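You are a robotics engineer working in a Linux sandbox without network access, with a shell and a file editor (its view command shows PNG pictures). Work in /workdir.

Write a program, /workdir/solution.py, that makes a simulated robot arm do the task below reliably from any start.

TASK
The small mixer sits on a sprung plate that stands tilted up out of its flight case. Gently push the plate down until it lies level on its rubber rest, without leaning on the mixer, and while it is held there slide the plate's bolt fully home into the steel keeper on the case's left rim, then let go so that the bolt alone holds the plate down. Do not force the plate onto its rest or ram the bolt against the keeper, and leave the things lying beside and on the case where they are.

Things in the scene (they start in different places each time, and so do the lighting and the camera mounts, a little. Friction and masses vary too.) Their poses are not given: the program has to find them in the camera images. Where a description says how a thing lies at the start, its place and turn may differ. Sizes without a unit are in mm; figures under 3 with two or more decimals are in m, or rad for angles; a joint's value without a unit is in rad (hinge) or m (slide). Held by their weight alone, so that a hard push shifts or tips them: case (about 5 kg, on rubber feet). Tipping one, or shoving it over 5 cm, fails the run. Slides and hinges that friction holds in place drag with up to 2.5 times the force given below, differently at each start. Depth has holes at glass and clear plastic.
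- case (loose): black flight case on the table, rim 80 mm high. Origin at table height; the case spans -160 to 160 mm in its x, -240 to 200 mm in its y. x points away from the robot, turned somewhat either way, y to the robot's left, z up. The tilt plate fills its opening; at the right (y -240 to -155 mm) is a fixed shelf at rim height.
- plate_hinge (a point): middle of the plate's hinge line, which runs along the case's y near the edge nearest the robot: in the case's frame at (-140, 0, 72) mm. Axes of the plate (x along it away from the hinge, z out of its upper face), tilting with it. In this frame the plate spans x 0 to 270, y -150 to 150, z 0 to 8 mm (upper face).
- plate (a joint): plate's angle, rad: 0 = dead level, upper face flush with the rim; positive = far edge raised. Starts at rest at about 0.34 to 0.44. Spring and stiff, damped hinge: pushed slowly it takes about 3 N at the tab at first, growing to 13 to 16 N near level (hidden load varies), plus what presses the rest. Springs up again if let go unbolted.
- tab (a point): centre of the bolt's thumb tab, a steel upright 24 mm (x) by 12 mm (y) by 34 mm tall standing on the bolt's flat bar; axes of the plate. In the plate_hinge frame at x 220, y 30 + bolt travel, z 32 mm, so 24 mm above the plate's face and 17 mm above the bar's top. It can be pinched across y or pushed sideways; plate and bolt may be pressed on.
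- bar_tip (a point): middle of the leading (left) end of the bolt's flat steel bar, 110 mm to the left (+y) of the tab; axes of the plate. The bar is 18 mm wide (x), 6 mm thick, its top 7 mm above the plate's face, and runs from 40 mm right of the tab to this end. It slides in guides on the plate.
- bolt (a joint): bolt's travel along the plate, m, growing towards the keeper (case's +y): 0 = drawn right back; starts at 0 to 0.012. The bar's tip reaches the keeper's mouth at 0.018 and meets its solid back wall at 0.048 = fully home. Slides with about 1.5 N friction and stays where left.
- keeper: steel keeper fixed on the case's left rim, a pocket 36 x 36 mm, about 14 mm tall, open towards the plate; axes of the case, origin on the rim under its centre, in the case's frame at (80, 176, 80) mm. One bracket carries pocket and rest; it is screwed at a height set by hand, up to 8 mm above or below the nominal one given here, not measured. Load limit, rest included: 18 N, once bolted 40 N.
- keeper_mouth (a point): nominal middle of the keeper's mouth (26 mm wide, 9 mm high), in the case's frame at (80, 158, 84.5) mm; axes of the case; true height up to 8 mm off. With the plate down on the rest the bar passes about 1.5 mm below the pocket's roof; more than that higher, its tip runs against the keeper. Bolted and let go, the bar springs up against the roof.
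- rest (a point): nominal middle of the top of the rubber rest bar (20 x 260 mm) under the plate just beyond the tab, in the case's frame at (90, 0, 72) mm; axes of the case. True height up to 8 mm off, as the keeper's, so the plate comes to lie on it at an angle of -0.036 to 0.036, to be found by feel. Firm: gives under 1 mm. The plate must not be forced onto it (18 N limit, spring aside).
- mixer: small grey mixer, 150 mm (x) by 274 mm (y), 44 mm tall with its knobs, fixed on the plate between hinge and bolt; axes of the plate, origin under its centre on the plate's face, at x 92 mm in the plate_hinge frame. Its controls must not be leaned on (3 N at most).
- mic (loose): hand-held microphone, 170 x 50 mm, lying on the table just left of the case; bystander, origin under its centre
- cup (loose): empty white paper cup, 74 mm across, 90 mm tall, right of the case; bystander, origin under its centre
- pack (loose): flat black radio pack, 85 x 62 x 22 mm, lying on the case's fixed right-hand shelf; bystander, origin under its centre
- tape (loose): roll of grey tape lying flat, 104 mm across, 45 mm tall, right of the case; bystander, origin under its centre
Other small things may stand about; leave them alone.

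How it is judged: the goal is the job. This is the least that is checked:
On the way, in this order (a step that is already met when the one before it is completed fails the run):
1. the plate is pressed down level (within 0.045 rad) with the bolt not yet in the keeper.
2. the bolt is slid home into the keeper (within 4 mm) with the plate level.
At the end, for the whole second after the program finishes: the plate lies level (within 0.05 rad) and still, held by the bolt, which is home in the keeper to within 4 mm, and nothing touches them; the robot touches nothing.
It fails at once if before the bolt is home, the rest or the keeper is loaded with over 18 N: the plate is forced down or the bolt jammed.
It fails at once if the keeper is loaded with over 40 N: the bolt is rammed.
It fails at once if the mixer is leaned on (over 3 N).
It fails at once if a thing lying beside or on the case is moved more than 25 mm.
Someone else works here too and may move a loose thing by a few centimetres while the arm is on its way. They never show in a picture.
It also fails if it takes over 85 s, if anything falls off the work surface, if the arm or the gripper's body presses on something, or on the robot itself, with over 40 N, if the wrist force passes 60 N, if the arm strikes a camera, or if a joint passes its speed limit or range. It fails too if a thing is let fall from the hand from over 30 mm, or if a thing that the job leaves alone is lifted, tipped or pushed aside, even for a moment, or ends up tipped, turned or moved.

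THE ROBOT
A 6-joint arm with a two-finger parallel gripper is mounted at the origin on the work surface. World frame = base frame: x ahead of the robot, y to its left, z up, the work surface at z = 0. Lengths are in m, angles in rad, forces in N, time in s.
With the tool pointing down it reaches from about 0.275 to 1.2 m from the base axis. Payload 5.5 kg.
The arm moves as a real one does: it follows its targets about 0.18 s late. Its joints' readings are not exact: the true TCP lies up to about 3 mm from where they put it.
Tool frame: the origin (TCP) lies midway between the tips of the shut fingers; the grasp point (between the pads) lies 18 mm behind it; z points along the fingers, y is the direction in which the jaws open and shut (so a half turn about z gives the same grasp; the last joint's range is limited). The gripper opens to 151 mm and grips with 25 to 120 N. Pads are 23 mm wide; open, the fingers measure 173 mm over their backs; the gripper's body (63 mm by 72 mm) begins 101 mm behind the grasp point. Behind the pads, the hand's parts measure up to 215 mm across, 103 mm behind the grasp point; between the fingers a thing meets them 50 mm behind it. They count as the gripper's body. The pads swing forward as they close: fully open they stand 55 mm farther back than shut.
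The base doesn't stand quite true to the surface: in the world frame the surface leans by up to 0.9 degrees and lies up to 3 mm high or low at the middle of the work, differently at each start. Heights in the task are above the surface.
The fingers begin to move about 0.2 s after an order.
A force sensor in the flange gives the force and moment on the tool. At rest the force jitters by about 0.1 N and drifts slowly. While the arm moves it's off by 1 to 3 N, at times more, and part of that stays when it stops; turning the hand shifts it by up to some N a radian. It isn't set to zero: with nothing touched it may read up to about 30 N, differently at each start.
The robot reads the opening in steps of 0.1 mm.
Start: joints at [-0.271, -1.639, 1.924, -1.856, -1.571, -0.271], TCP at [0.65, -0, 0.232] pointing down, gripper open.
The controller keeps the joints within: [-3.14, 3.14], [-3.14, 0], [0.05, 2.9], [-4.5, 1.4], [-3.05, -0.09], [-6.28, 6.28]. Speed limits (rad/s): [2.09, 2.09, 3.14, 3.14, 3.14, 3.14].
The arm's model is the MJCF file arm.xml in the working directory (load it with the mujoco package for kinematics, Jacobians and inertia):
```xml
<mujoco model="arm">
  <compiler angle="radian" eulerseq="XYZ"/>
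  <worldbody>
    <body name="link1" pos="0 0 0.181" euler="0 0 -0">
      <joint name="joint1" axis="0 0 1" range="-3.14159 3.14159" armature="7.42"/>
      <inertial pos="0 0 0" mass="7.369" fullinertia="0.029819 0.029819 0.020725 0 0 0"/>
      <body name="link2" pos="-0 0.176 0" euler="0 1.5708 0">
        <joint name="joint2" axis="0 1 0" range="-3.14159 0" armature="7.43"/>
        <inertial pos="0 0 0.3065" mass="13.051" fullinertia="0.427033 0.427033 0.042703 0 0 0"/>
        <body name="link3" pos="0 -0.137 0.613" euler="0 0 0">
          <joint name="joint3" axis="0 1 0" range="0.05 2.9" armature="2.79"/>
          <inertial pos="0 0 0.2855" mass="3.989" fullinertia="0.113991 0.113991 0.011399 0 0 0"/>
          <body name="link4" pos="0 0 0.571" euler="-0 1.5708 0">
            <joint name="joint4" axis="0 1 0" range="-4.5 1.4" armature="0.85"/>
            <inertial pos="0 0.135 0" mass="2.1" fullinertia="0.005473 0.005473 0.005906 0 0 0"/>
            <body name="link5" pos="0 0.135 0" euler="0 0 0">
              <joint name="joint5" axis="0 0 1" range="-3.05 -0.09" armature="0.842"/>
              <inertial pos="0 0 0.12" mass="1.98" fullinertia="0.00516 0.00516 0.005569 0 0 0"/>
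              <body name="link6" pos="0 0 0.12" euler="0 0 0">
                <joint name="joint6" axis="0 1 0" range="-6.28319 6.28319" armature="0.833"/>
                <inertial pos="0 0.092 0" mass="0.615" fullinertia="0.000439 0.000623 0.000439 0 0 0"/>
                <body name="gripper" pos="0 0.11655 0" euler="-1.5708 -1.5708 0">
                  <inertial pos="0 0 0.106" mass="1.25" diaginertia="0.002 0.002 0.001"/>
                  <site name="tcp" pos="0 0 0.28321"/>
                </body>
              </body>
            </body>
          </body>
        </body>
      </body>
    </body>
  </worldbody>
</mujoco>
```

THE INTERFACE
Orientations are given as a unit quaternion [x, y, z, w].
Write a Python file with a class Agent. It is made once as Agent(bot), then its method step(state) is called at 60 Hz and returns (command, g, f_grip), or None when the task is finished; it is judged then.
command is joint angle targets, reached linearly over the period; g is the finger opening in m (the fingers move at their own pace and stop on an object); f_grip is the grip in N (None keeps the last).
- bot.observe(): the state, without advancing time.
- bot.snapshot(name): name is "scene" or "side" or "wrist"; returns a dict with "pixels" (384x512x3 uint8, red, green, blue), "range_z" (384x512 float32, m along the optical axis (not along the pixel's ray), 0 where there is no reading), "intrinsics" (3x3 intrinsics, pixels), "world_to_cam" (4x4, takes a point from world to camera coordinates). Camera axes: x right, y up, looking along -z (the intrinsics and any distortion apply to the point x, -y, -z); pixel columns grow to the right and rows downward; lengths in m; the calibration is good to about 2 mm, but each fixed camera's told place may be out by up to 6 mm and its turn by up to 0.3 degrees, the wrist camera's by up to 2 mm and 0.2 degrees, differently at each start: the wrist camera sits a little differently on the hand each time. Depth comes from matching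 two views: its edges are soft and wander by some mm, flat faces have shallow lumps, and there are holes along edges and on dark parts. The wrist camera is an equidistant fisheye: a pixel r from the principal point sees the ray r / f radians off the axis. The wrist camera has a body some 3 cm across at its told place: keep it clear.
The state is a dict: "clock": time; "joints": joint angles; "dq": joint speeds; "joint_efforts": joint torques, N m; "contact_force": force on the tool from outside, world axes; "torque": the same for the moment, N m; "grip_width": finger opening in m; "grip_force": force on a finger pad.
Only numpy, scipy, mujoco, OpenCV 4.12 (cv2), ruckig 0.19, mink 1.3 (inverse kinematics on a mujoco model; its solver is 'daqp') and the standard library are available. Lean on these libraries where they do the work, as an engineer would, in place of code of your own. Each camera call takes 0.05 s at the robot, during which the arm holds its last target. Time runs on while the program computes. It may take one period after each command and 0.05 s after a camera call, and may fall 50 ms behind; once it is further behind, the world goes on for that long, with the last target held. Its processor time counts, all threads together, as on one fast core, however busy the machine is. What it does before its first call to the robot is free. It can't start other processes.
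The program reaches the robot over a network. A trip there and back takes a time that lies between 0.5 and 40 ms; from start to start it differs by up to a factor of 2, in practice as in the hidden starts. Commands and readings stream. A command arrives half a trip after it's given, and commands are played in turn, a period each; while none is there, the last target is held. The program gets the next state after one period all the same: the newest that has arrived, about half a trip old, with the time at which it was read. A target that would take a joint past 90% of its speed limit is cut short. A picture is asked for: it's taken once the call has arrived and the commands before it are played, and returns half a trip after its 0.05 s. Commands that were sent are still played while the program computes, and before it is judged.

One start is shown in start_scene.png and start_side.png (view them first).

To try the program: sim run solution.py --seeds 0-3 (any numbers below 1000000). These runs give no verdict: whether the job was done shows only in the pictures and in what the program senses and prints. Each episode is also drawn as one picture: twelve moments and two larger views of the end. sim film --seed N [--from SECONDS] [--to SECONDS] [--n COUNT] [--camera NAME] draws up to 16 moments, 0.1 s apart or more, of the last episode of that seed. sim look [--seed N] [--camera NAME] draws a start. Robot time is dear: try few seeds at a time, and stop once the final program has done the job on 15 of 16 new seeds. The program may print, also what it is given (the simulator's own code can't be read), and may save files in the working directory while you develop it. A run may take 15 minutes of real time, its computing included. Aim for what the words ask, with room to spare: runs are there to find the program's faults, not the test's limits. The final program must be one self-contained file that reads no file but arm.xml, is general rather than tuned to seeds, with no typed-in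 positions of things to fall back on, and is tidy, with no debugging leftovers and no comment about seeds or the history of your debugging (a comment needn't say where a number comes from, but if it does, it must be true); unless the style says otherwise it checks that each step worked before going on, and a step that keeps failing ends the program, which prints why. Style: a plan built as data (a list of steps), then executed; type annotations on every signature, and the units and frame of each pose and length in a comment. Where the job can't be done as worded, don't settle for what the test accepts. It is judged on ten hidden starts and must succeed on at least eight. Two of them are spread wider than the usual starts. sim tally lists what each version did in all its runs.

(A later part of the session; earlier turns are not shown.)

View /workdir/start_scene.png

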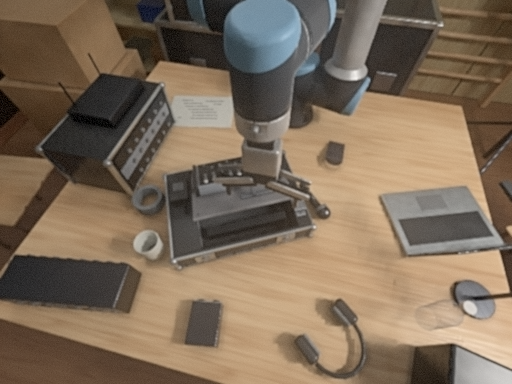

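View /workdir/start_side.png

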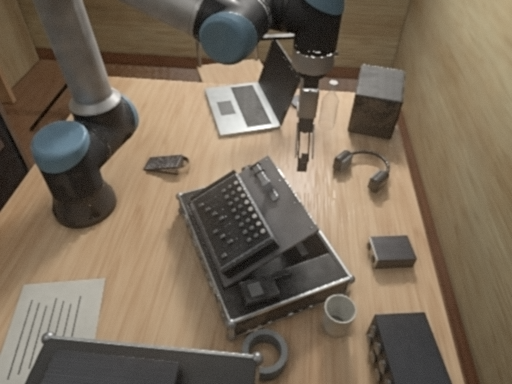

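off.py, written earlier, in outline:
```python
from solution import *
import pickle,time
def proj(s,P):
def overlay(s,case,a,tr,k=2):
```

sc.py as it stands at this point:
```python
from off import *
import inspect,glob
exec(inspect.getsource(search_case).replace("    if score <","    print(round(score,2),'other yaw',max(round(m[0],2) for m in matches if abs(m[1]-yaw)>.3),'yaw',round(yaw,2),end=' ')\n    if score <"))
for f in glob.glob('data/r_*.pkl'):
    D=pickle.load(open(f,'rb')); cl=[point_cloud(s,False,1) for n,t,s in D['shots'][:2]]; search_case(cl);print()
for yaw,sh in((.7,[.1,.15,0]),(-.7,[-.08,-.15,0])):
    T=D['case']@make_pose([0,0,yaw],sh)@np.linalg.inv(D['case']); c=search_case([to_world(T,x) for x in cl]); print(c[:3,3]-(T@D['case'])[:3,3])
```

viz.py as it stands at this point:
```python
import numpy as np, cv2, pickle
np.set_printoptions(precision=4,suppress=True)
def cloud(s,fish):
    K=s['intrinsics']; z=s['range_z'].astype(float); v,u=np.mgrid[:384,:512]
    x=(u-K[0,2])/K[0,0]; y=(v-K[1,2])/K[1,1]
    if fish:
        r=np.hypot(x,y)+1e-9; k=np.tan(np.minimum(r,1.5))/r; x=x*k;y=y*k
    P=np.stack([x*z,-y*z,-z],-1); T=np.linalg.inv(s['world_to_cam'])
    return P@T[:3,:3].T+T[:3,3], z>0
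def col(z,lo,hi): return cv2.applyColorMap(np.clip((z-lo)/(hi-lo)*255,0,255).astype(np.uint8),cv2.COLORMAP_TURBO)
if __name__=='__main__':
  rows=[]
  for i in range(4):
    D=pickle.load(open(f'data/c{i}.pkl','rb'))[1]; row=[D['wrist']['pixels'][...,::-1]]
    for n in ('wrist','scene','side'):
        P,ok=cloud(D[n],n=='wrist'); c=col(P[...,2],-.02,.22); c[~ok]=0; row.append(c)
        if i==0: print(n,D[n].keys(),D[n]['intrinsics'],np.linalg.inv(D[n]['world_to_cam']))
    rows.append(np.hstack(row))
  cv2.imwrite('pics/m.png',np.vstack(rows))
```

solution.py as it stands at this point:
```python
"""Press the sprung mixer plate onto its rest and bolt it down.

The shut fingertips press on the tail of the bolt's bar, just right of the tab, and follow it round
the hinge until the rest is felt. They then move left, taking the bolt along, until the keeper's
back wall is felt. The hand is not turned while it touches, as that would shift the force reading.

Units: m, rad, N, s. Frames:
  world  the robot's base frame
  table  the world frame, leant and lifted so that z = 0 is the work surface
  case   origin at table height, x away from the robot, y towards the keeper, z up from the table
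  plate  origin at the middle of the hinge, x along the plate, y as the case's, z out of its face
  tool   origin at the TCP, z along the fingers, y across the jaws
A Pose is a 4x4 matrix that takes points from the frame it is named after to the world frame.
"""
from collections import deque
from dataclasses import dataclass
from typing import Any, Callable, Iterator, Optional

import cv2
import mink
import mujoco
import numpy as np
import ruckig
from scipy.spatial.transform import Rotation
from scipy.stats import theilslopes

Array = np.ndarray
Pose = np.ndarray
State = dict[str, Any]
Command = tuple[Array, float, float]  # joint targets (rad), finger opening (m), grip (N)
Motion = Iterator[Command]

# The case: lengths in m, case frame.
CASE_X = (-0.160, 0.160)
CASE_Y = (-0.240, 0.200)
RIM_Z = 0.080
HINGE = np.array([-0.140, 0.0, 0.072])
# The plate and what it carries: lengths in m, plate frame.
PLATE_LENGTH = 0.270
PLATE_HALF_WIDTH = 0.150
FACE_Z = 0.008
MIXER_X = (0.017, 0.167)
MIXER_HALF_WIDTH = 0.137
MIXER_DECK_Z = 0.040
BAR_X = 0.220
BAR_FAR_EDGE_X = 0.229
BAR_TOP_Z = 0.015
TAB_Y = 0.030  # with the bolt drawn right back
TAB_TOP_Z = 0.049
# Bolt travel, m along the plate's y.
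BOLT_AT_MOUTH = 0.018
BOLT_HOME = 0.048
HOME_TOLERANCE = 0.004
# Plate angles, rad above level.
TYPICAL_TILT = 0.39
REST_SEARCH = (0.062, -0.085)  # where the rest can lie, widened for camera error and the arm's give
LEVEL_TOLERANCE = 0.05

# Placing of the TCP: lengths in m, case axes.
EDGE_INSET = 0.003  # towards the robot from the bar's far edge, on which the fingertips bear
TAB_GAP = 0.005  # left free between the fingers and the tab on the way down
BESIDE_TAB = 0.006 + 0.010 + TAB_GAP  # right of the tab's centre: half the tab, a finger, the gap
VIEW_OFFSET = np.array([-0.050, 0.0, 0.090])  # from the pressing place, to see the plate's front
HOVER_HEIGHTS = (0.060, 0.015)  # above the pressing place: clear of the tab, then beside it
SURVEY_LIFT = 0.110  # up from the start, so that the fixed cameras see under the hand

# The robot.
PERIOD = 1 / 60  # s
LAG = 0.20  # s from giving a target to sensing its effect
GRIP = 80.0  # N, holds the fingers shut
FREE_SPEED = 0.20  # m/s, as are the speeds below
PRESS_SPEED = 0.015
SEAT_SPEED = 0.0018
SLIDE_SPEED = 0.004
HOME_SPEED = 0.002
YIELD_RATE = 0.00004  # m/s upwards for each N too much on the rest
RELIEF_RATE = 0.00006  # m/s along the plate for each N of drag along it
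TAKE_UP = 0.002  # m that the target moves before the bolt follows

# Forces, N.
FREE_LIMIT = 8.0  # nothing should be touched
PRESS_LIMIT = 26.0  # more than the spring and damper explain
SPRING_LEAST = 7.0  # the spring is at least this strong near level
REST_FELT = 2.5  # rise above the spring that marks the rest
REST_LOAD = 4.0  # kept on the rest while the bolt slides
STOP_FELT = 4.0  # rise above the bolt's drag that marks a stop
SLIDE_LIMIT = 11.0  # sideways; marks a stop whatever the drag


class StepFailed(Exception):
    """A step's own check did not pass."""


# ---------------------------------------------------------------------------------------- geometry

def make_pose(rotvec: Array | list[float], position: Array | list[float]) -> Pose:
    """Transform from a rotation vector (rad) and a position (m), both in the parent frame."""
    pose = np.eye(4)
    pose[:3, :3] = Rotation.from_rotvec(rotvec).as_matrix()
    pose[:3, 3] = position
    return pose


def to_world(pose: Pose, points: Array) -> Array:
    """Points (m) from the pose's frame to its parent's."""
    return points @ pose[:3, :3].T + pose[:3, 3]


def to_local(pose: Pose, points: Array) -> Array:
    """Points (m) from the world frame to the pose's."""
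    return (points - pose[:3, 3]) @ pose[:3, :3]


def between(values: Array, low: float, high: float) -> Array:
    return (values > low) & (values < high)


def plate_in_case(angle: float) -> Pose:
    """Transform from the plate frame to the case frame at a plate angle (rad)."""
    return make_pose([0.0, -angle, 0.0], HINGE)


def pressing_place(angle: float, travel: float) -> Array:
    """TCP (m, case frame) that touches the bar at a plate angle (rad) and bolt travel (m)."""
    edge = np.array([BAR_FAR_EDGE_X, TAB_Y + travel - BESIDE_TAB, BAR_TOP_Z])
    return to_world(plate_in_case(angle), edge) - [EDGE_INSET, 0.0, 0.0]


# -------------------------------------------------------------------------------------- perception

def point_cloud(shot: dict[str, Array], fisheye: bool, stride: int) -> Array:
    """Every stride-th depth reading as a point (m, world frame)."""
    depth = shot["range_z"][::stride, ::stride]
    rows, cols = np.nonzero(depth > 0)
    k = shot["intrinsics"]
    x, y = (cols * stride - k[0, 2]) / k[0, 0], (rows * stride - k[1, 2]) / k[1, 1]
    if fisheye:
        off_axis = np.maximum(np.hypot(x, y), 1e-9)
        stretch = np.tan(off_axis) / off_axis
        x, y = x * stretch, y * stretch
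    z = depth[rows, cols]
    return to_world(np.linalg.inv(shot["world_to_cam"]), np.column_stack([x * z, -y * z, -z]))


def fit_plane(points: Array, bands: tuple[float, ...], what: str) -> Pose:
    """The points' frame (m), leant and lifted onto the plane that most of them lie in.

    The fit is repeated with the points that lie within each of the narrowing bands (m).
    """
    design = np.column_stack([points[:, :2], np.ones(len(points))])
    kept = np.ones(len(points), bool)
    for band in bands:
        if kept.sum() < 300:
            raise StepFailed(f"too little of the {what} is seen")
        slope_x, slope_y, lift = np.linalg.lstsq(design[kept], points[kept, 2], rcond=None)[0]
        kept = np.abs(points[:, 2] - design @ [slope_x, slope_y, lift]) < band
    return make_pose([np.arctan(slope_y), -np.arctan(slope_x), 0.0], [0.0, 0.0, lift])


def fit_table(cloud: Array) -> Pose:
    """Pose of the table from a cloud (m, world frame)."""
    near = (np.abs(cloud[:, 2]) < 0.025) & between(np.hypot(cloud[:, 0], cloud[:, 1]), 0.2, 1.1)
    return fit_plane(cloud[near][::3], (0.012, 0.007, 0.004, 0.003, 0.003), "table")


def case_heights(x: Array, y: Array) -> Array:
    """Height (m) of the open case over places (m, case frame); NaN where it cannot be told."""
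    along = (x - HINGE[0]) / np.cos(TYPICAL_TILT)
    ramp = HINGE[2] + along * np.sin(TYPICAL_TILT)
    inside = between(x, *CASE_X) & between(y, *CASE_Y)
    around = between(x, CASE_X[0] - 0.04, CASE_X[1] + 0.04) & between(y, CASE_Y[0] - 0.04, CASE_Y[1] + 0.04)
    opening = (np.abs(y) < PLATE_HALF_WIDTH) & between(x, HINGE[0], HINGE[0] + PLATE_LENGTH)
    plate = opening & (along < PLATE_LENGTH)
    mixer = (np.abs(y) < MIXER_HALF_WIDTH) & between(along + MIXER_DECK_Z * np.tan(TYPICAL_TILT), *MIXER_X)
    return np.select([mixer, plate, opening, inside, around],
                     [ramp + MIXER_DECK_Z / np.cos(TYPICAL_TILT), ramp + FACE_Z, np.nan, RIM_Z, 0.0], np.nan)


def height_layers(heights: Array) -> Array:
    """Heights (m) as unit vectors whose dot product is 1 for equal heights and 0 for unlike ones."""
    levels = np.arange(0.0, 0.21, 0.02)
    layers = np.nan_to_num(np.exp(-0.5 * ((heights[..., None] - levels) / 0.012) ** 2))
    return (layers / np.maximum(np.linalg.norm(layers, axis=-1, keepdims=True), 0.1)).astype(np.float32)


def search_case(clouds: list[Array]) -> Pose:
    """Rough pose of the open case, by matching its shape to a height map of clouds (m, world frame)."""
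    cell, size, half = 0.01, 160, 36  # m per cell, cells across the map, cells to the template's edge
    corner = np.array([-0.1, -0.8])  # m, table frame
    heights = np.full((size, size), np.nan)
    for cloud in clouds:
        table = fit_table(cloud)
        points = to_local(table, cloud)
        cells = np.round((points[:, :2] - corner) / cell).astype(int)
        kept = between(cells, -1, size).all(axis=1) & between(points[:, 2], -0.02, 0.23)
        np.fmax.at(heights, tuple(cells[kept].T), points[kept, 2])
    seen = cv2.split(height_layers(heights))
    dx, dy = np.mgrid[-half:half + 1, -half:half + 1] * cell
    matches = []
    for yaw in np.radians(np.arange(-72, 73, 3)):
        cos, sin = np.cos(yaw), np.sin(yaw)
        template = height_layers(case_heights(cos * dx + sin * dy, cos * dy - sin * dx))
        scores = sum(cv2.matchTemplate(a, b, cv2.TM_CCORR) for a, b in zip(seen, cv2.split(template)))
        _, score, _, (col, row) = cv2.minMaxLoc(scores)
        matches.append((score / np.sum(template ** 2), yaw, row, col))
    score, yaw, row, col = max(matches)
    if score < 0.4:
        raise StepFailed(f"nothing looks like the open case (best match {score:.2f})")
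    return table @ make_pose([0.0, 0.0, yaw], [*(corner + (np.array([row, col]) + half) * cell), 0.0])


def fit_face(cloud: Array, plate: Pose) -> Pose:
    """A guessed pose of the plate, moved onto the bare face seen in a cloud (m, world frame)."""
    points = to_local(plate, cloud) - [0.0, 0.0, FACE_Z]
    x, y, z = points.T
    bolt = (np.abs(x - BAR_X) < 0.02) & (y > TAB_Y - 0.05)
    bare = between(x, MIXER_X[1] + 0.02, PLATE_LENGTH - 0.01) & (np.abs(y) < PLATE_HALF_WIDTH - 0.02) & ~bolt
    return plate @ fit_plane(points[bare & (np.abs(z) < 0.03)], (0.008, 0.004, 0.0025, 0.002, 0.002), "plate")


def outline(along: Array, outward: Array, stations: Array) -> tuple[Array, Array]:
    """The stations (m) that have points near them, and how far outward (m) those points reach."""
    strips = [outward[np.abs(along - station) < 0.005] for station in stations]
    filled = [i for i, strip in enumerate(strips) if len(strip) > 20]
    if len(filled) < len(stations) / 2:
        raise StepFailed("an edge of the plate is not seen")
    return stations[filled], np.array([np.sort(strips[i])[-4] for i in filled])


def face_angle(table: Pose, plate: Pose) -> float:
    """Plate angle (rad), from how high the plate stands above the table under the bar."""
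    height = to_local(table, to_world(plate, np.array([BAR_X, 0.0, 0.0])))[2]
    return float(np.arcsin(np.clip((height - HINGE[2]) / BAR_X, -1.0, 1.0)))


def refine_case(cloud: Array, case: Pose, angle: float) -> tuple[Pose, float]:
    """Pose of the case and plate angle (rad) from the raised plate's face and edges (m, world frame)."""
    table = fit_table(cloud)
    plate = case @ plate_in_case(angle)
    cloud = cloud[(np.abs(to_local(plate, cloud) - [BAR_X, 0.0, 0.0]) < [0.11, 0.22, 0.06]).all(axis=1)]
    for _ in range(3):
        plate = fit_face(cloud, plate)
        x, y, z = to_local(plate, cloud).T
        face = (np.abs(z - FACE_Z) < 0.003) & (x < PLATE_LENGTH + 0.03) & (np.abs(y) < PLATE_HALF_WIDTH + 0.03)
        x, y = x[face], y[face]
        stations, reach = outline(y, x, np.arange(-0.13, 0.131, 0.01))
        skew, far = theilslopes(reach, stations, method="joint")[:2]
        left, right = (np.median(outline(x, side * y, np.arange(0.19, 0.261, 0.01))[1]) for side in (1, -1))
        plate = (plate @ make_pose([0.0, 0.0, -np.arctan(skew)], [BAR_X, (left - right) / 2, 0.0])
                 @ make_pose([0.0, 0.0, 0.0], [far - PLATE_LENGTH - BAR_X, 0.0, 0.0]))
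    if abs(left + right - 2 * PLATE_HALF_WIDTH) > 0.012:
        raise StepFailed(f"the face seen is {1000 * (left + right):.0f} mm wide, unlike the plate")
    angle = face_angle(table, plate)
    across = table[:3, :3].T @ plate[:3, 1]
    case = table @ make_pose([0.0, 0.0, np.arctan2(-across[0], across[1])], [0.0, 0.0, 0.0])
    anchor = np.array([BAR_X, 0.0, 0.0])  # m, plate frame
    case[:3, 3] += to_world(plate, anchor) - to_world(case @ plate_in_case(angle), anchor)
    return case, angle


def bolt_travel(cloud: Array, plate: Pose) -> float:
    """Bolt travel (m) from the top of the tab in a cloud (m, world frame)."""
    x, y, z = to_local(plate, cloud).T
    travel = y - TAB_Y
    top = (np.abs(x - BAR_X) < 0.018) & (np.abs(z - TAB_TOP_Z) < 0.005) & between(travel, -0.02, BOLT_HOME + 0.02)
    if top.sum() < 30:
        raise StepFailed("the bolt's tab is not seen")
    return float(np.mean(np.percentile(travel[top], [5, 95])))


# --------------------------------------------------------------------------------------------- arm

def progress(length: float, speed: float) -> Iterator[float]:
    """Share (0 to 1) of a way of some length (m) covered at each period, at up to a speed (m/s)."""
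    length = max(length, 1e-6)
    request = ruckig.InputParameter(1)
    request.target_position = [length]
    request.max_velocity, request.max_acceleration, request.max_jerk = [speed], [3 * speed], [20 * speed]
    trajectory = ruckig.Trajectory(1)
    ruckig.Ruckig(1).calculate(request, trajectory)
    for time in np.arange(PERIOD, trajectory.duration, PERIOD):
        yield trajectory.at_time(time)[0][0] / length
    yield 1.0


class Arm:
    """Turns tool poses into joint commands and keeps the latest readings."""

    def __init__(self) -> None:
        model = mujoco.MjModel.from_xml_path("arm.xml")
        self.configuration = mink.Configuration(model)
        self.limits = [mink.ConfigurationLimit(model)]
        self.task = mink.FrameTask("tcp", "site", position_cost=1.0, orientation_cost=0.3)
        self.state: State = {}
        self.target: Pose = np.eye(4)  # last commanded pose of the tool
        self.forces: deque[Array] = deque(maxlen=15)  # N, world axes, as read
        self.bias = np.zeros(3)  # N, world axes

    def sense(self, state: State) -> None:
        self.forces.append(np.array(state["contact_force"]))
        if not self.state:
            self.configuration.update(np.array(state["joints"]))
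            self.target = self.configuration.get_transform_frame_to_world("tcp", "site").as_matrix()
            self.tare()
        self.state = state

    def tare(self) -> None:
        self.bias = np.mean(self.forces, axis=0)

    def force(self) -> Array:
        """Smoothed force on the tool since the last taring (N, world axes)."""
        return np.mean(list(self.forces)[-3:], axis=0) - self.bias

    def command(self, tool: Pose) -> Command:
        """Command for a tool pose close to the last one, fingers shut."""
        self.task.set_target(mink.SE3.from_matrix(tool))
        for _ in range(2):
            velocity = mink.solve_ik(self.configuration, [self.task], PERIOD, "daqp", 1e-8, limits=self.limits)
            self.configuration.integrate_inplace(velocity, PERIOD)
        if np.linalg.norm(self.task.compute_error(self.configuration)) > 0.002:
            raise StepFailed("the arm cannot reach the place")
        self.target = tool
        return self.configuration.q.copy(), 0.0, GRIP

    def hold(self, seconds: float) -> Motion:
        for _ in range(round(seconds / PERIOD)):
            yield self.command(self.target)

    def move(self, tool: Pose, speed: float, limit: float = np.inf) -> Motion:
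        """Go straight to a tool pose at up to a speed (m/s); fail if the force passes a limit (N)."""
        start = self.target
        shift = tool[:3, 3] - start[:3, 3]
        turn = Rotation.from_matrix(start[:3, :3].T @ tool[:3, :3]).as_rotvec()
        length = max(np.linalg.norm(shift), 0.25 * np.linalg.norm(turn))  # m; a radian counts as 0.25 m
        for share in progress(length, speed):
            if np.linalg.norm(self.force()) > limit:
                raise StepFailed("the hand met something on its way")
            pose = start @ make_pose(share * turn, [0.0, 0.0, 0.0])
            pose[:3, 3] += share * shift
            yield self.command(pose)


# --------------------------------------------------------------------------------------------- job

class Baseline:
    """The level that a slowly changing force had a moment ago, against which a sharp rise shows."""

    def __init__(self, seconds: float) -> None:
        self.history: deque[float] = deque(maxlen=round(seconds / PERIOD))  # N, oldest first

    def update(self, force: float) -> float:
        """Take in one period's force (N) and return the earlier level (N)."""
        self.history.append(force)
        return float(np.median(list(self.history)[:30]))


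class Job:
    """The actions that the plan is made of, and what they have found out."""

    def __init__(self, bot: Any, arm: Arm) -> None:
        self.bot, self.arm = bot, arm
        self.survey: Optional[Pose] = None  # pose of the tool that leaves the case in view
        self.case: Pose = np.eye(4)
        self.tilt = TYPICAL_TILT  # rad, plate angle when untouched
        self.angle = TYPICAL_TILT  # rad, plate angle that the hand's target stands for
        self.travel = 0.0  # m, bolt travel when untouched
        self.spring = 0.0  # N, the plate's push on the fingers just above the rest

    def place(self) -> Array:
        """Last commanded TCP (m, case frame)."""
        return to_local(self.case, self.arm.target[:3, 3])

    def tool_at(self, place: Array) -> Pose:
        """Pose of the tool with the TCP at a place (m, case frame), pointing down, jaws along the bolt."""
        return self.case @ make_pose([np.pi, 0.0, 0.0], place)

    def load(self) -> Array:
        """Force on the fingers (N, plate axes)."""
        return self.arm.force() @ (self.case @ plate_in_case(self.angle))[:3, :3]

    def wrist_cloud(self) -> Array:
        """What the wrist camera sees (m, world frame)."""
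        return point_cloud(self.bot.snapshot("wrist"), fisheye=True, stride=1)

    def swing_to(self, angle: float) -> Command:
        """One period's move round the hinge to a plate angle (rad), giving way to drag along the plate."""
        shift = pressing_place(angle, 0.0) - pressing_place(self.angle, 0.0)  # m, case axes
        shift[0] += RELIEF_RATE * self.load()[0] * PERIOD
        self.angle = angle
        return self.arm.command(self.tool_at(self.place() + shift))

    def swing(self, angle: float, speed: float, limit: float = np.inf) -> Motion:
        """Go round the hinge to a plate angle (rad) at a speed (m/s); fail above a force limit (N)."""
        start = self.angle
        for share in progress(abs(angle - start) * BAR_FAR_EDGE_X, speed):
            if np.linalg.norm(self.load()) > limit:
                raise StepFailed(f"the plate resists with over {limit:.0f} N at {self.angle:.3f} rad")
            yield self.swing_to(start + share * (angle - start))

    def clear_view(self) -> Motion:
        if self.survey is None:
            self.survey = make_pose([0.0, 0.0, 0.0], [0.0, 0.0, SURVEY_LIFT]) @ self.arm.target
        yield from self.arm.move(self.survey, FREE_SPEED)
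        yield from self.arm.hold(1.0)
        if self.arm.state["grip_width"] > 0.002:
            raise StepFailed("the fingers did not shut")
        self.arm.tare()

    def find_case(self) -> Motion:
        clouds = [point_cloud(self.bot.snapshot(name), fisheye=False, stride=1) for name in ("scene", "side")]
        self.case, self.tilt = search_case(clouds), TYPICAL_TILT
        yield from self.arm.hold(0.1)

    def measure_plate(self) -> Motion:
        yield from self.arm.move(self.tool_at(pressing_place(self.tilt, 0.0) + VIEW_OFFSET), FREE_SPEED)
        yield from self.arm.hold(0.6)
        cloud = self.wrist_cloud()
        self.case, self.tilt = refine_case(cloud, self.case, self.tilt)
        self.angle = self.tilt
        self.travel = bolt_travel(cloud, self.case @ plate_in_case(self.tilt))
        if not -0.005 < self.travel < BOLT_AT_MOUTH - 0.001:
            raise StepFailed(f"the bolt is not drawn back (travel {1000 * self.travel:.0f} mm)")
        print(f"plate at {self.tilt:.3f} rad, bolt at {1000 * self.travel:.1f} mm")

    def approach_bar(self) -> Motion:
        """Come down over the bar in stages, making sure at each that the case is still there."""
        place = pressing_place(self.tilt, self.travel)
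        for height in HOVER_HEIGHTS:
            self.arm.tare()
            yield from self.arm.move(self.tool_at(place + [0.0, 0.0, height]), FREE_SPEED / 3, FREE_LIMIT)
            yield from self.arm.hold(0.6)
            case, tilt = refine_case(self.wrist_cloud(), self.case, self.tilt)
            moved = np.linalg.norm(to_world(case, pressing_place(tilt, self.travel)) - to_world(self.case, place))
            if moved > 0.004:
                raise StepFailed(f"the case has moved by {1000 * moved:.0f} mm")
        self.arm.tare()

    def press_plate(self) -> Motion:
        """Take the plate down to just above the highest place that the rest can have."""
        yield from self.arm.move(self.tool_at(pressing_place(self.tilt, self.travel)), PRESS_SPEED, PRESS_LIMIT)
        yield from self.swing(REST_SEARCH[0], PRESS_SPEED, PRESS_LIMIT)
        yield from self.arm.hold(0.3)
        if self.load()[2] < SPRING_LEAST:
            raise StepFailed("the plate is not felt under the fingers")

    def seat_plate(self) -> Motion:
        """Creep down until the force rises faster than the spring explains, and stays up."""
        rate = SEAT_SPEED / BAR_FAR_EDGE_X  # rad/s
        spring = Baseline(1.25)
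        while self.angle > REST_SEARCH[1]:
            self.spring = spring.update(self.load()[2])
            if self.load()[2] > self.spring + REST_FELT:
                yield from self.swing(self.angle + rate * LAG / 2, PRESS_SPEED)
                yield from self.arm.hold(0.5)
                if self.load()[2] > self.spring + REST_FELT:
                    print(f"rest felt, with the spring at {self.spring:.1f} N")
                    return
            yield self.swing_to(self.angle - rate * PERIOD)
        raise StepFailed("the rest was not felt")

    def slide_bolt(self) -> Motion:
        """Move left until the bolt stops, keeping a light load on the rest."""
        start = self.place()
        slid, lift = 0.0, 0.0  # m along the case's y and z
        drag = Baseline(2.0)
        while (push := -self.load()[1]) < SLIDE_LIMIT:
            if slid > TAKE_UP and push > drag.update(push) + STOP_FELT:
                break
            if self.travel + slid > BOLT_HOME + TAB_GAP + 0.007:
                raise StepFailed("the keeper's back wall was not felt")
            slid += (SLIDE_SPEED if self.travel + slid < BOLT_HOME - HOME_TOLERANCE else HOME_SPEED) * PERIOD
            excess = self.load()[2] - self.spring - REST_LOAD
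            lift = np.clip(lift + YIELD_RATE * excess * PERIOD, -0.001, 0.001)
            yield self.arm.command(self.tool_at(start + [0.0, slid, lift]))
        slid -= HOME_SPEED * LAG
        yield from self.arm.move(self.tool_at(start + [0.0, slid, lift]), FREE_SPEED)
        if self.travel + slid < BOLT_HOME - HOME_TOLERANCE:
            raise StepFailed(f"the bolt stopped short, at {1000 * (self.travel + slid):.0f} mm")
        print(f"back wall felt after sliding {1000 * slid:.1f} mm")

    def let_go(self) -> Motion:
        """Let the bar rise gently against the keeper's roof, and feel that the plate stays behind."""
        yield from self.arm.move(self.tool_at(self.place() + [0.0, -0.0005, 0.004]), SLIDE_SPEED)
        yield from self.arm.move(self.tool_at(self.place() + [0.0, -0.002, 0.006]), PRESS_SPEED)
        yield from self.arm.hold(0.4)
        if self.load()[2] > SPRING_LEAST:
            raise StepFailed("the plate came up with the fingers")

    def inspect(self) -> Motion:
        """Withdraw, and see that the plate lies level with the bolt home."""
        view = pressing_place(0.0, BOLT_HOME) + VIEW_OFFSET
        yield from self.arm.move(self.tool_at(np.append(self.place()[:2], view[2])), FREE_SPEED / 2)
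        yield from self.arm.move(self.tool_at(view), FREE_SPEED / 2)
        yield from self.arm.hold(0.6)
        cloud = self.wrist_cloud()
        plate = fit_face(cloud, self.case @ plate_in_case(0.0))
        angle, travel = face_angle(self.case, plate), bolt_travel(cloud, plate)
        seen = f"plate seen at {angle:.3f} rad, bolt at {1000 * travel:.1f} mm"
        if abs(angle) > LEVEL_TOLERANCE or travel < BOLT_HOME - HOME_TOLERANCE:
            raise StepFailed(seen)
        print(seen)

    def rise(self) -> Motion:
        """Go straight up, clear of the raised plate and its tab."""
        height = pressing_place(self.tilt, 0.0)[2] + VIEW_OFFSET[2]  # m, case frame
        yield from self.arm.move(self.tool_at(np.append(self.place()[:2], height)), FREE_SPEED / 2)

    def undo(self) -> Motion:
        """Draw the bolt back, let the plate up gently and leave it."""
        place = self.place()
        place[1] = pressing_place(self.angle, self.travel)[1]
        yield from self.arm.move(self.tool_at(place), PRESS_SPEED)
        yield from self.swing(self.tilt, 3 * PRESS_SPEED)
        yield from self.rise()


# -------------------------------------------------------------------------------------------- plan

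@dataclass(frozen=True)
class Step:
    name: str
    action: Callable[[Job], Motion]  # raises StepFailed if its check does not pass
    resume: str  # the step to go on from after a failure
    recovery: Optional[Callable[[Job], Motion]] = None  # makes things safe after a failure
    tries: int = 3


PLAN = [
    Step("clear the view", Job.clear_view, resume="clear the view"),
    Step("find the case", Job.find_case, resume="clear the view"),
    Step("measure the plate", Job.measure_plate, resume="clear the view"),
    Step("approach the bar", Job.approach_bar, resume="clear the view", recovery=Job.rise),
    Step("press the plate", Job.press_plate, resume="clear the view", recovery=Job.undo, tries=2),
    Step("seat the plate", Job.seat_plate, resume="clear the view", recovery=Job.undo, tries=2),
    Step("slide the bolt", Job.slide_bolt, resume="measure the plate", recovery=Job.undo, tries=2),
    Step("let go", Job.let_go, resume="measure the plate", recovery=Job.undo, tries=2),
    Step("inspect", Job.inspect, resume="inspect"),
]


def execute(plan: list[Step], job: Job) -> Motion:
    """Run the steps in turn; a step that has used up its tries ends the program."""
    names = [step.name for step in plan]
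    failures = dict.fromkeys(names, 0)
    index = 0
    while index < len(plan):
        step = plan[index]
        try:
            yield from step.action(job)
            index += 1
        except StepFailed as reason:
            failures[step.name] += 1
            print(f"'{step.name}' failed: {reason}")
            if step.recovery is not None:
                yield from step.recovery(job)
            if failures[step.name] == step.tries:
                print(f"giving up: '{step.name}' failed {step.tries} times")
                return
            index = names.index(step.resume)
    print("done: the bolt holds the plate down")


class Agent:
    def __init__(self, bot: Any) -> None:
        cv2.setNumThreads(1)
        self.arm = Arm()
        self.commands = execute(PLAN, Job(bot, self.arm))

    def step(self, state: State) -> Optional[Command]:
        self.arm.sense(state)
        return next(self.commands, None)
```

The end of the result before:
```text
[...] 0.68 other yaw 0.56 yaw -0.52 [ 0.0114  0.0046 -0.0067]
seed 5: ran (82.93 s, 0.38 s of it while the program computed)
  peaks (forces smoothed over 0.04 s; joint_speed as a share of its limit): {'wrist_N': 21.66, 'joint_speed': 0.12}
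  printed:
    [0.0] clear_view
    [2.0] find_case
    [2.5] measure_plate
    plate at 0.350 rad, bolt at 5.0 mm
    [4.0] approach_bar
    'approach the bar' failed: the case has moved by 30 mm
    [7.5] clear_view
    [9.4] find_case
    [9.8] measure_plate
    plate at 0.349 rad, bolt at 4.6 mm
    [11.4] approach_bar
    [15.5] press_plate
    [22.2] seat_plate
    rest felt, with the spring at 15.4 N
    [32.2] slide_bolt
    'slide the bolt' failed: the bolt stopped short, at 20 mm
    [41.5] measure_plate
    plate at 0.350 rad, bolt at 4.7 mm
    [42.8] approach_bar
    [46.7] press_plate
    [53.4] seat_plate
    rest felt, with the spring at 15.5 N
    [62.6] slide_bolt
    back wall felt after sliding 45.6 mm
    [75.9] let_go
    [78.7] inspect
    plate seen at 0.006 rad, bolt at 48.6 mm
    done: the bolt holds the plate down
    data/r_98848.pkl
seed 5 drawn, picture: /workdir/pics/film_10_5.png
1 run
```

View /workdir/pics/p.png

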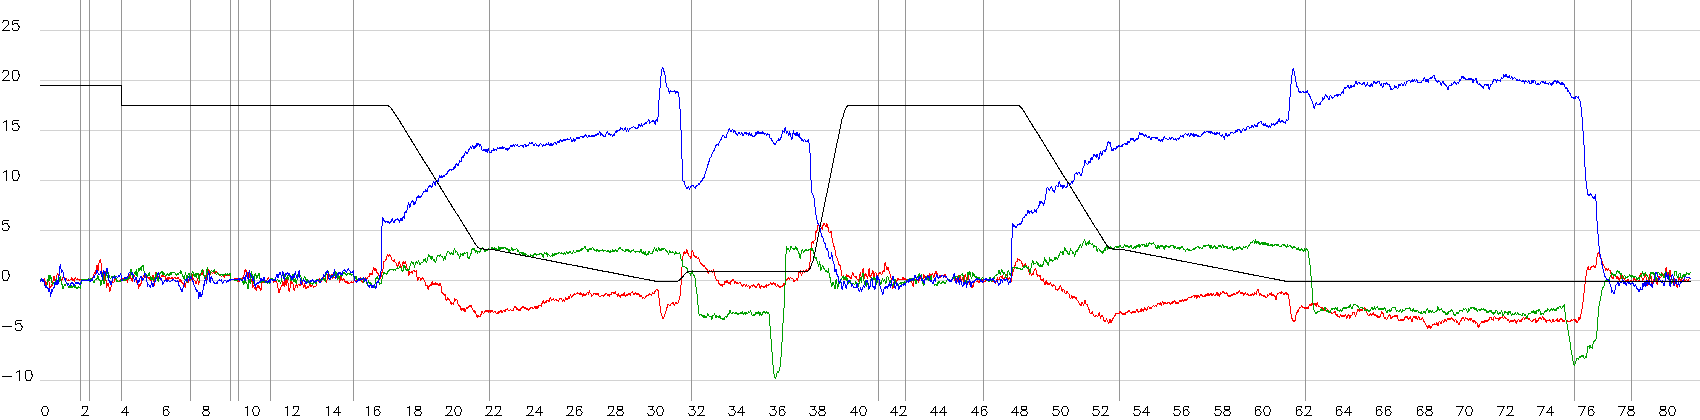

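```bash
cd /workdir; cat > sc2.py <<'E'
from off import *
from viz import col
import inspect,glob
G={}
exec(inspect.getsource(search_case).replace("    if score <","    G.update(locals())\n    if score <"))
ims=[]
for f in glob.glob('data/r_*.pkl'):
    D=pickle.load(open(f,'rb')); c=search_case([point_cloud(s,False,1) for n,t,s in D['shots'][:2]])
    y=G['yaw'];h=G['heights'][G['row']:G['row']+73,G['col']:G['col']+73]; t=case_heights(np.cos(y)*G['dx']+np.sin(y)*G['dy'],np.cos(y)*G['dy']-np.sin(y)*G['dx'])
    print(round(y-np.arctan2(D['case'][1,0],D['case'][0,0]),3),(c-D['case'])[:3,3],np.array([m[0] for m in G['matches']])[::2].round(2))
    ims.append(np.vstack([cv2.resize(col(np.nan_to_num(a),l,u)*~np.isnan(a)[...,None],None,fx=4,fy=4,interpolation=0) for a,l,u in((h,-.02,.22),(t,-.02,.22),(h-t,-.03,.03))]))
cv2.imwrite('pics/m.png',np.hstack(ims))
E
python sc2.py
```

View /workdir/pics/m.png

```text
-0.024 [ 0.001   0.0013 -0.0039] [0.49 0.5  0.49 0.49 0.48 0.48 0.47 0.47 0.48 0.48 0.49 0.5  0.5  0.55
 0.59 0.64 0.64 0.62 0.58 0.54 0.52 0.5  0.49 0.49 0.49]
-0.006 [-0.0112  0.0137 -0.0021] [0.45 0.45 0.46 0.48 0.49 0.5  0.52 0.56 0.6  0.63 0.64 0.61 0.55 0.55
 0.53 0.51 0.51 0.49 0.48 0.47 0.46 0.46 0.46 0.46 0.47]
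-0.025 [-0.0048  0.0124  0.0037] [0.47 0.46 0.45 0.46 0.47 0.47 0.48 0.5  0.52 0.56 0.6  0.63 0.59 0.62
 0.57 0.53 0.51 0.5  0.49 0.49 0.49 0.49 0.48 0.48 0.48]
-0.032 [-0.0041  0.0062 -0.0063] [0.43 0.44 0.45 0.47 0.49 0.51 0.54 0.57 0.58 0.57 0.55 0.54 0.51 0.51
 0.5  0.48 0.48 0.47 0.46 0.45 0.45 0.45 0.46 0.47 0.46]
0.014 [ 0.0035  0.0047 -0.0068] [0.49 0.5  0.49 0.49 0.48 0.48 0.48 0.48 0.5  0.51 0.53 0.58 0.6  0.68
 0.68 0.63 0.58 0.55 0.52 0.5  0.49 0.5  0.5  0.5  0.5 ]
-0.004 [-0.005   0.0026  0.0067] [0.5  0.49 0.49 0.48 0.49 0.49 0.49 0.51 0.52 0.54 0.57 0.62 0.62 0.68
 0.67 0.61 0.58 0.54 0.52 0.51 0.51 0.5  0.5  0.5  0.5 ]
```

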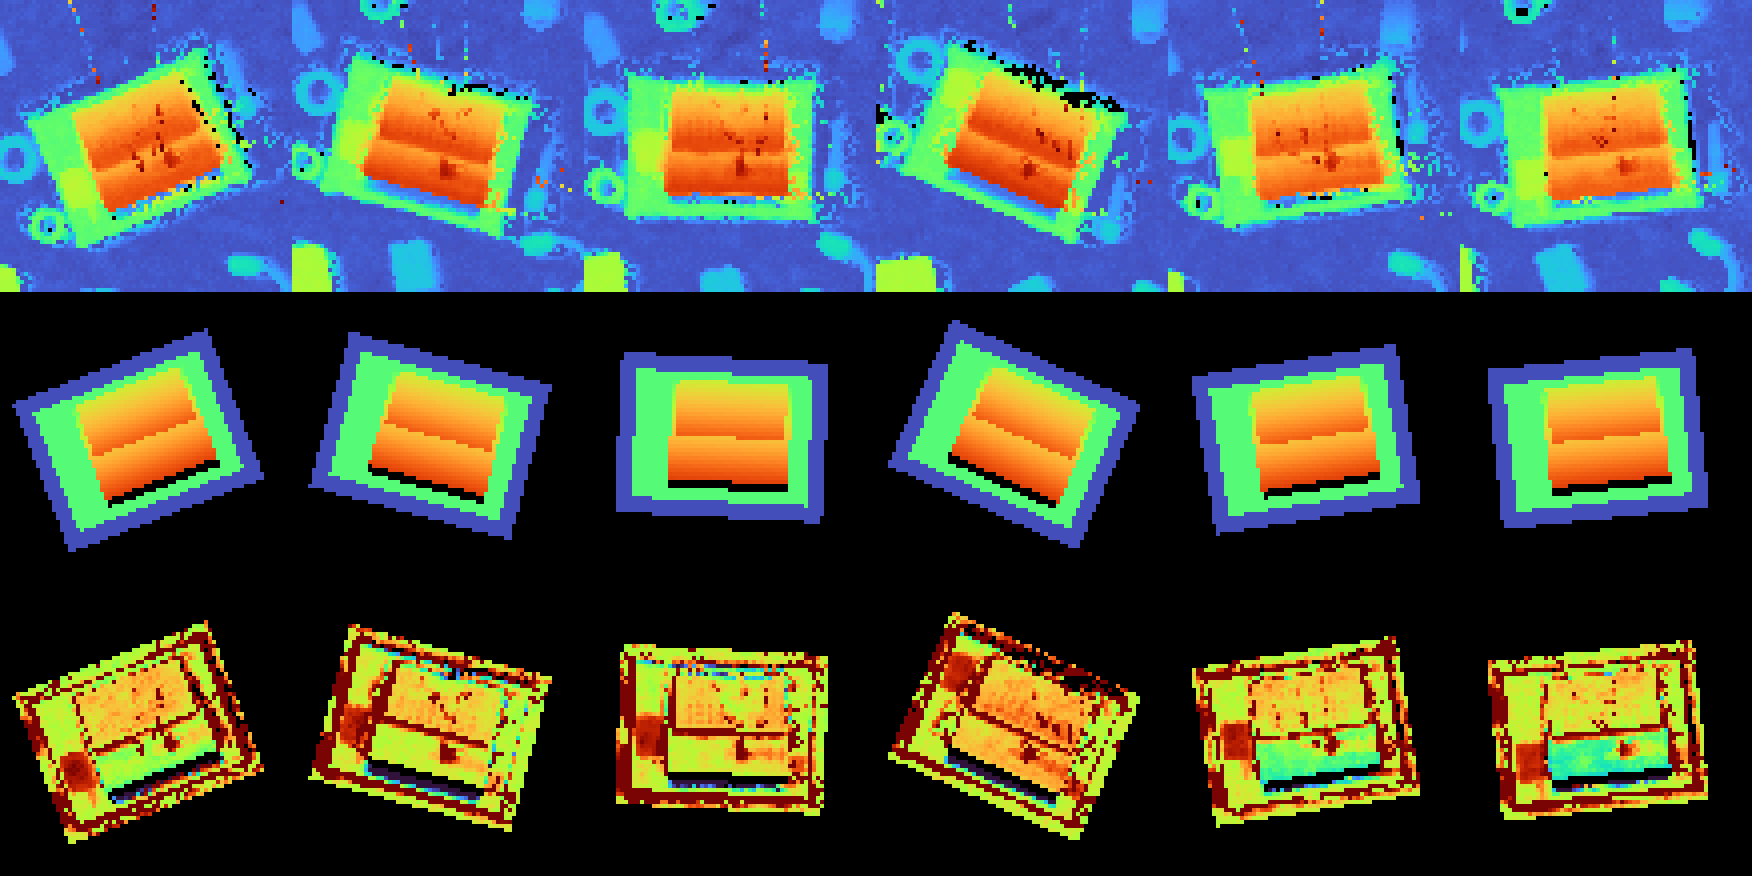

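```bash
cd /workdir; python - <<'E'
s=open('solution.py').read()
a=s.index("    heights = np.full((size, size)"); b=s.index("    seen = cv2.split")
s=s[:a]+'''    tables = [fit_table(cloud) for cloud in clouds]
    points = np.vstack([to_local(table, cloud) for table, cloud in zip(tables, clouds)])
    x, y, z = points[between(points[:, 2], -0.02, 0.23)].T
    edges = [start + (np.arange(size + 1) - 0.5) * cell for start in corner]
    heights = binned_statistic_2d(x, y, z, "median", edges).statistic
'''+s[b:]
s=s.replace("    return table @ make_pose([0.0, 0.0, yaw], [*","    return tables[0] @ make_pose([0.0, 0.0, yaw], [*").replace("import theilslopes","import binned_statistic_2d, theilslopes").replace("score < 0.4:","score < 0.5:")
open('solution.py','w').write(s)
E
python sc2.py; python sc.py; awk 'length>120' solution.py; python -m pyflakes solution.py
```

```text
-0.024 [ 0.001   0.0113 -0.0042] [0.48 0.49 0.49 0.5  0.51 0.52 0.52 0.52 0.51 0.52 0.53 0.55 0.57 0.61
 0.67 0.75 0.76 0.7  0.64 0.59 0.56 0.54 0.52 0.51 0.51]
-0.006 [-0.0112  0.0037  0.0049] [0.48 0.49 0.5  0.52 0.53 0.56 0.58 0.62 0.68 0.74 0.75 0.69 0.63 0.6
 0.57 0.54 0.53 0.52 0.51 0.5  0.48 0.48 0.47 0.47 0.49]
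-0.025 [0.0052 0.0124 0.0002] [0.49 0.5  0.49 0.49 0.5  0.51 0.52 0.55 0.58 0.62 0.68 0.75 0.74 0.72
 0.65 0.6  0.57 0.55 0.54 0.53 0.53 0.52 0.51 0.5  0.47]
0.021 [-0.0041  0.0062  0.0004] [0.48 0.49 0.5  0.52 0.55 0.58 0.62 0.67 0.71 0.7  0.65 0.61 0.57 0.55
 0.54 0.53 0.52 0.51 0.5  0.49 0.48 0.46 0.47 0.49 0.49]
0.014 [ 0.0035  0.0047 -0.0044] [0.49 0.51 0.51 0.52 0.52 0.52 0.51 0.52 0.53 0.55 0.58 0.62 0.68 0.77
 0.76 0.69 0.63 0.58 0.55 0.53 0.52 0.52 0.52 0.51 0.5 ]
-0.004 [-0.005   0.0127  0.0052] [0.5  0.51 0.52 0.51 0.52 0.52 0.52 0.54 0.56 0.58 0.6  0.66 0.7  0.77
 0.74 0.66 0.61 0.57 0.54 0.53 0.53 0.52 0.52 0.52 0.51]
0.77 other yaw 0.62 yaw 0.37 
0.76 other yaw 0.61 yaw -0.26 
0.78 other yaw 0.62 yaw -0.05 
0.71 other yaw 0.59 yaw -0.37 
0.78 other yaw 0.6 yaw 0.16 
0.77 other yaw 0.61 yaw 0.1 
0.78 other yaw 0.62 yaw 0.84 [-0.0082  0.0027  0.0051]
0.77 other yaw 0.61 yaw -0.58 [0.0082 0.0104 0.0051]
```

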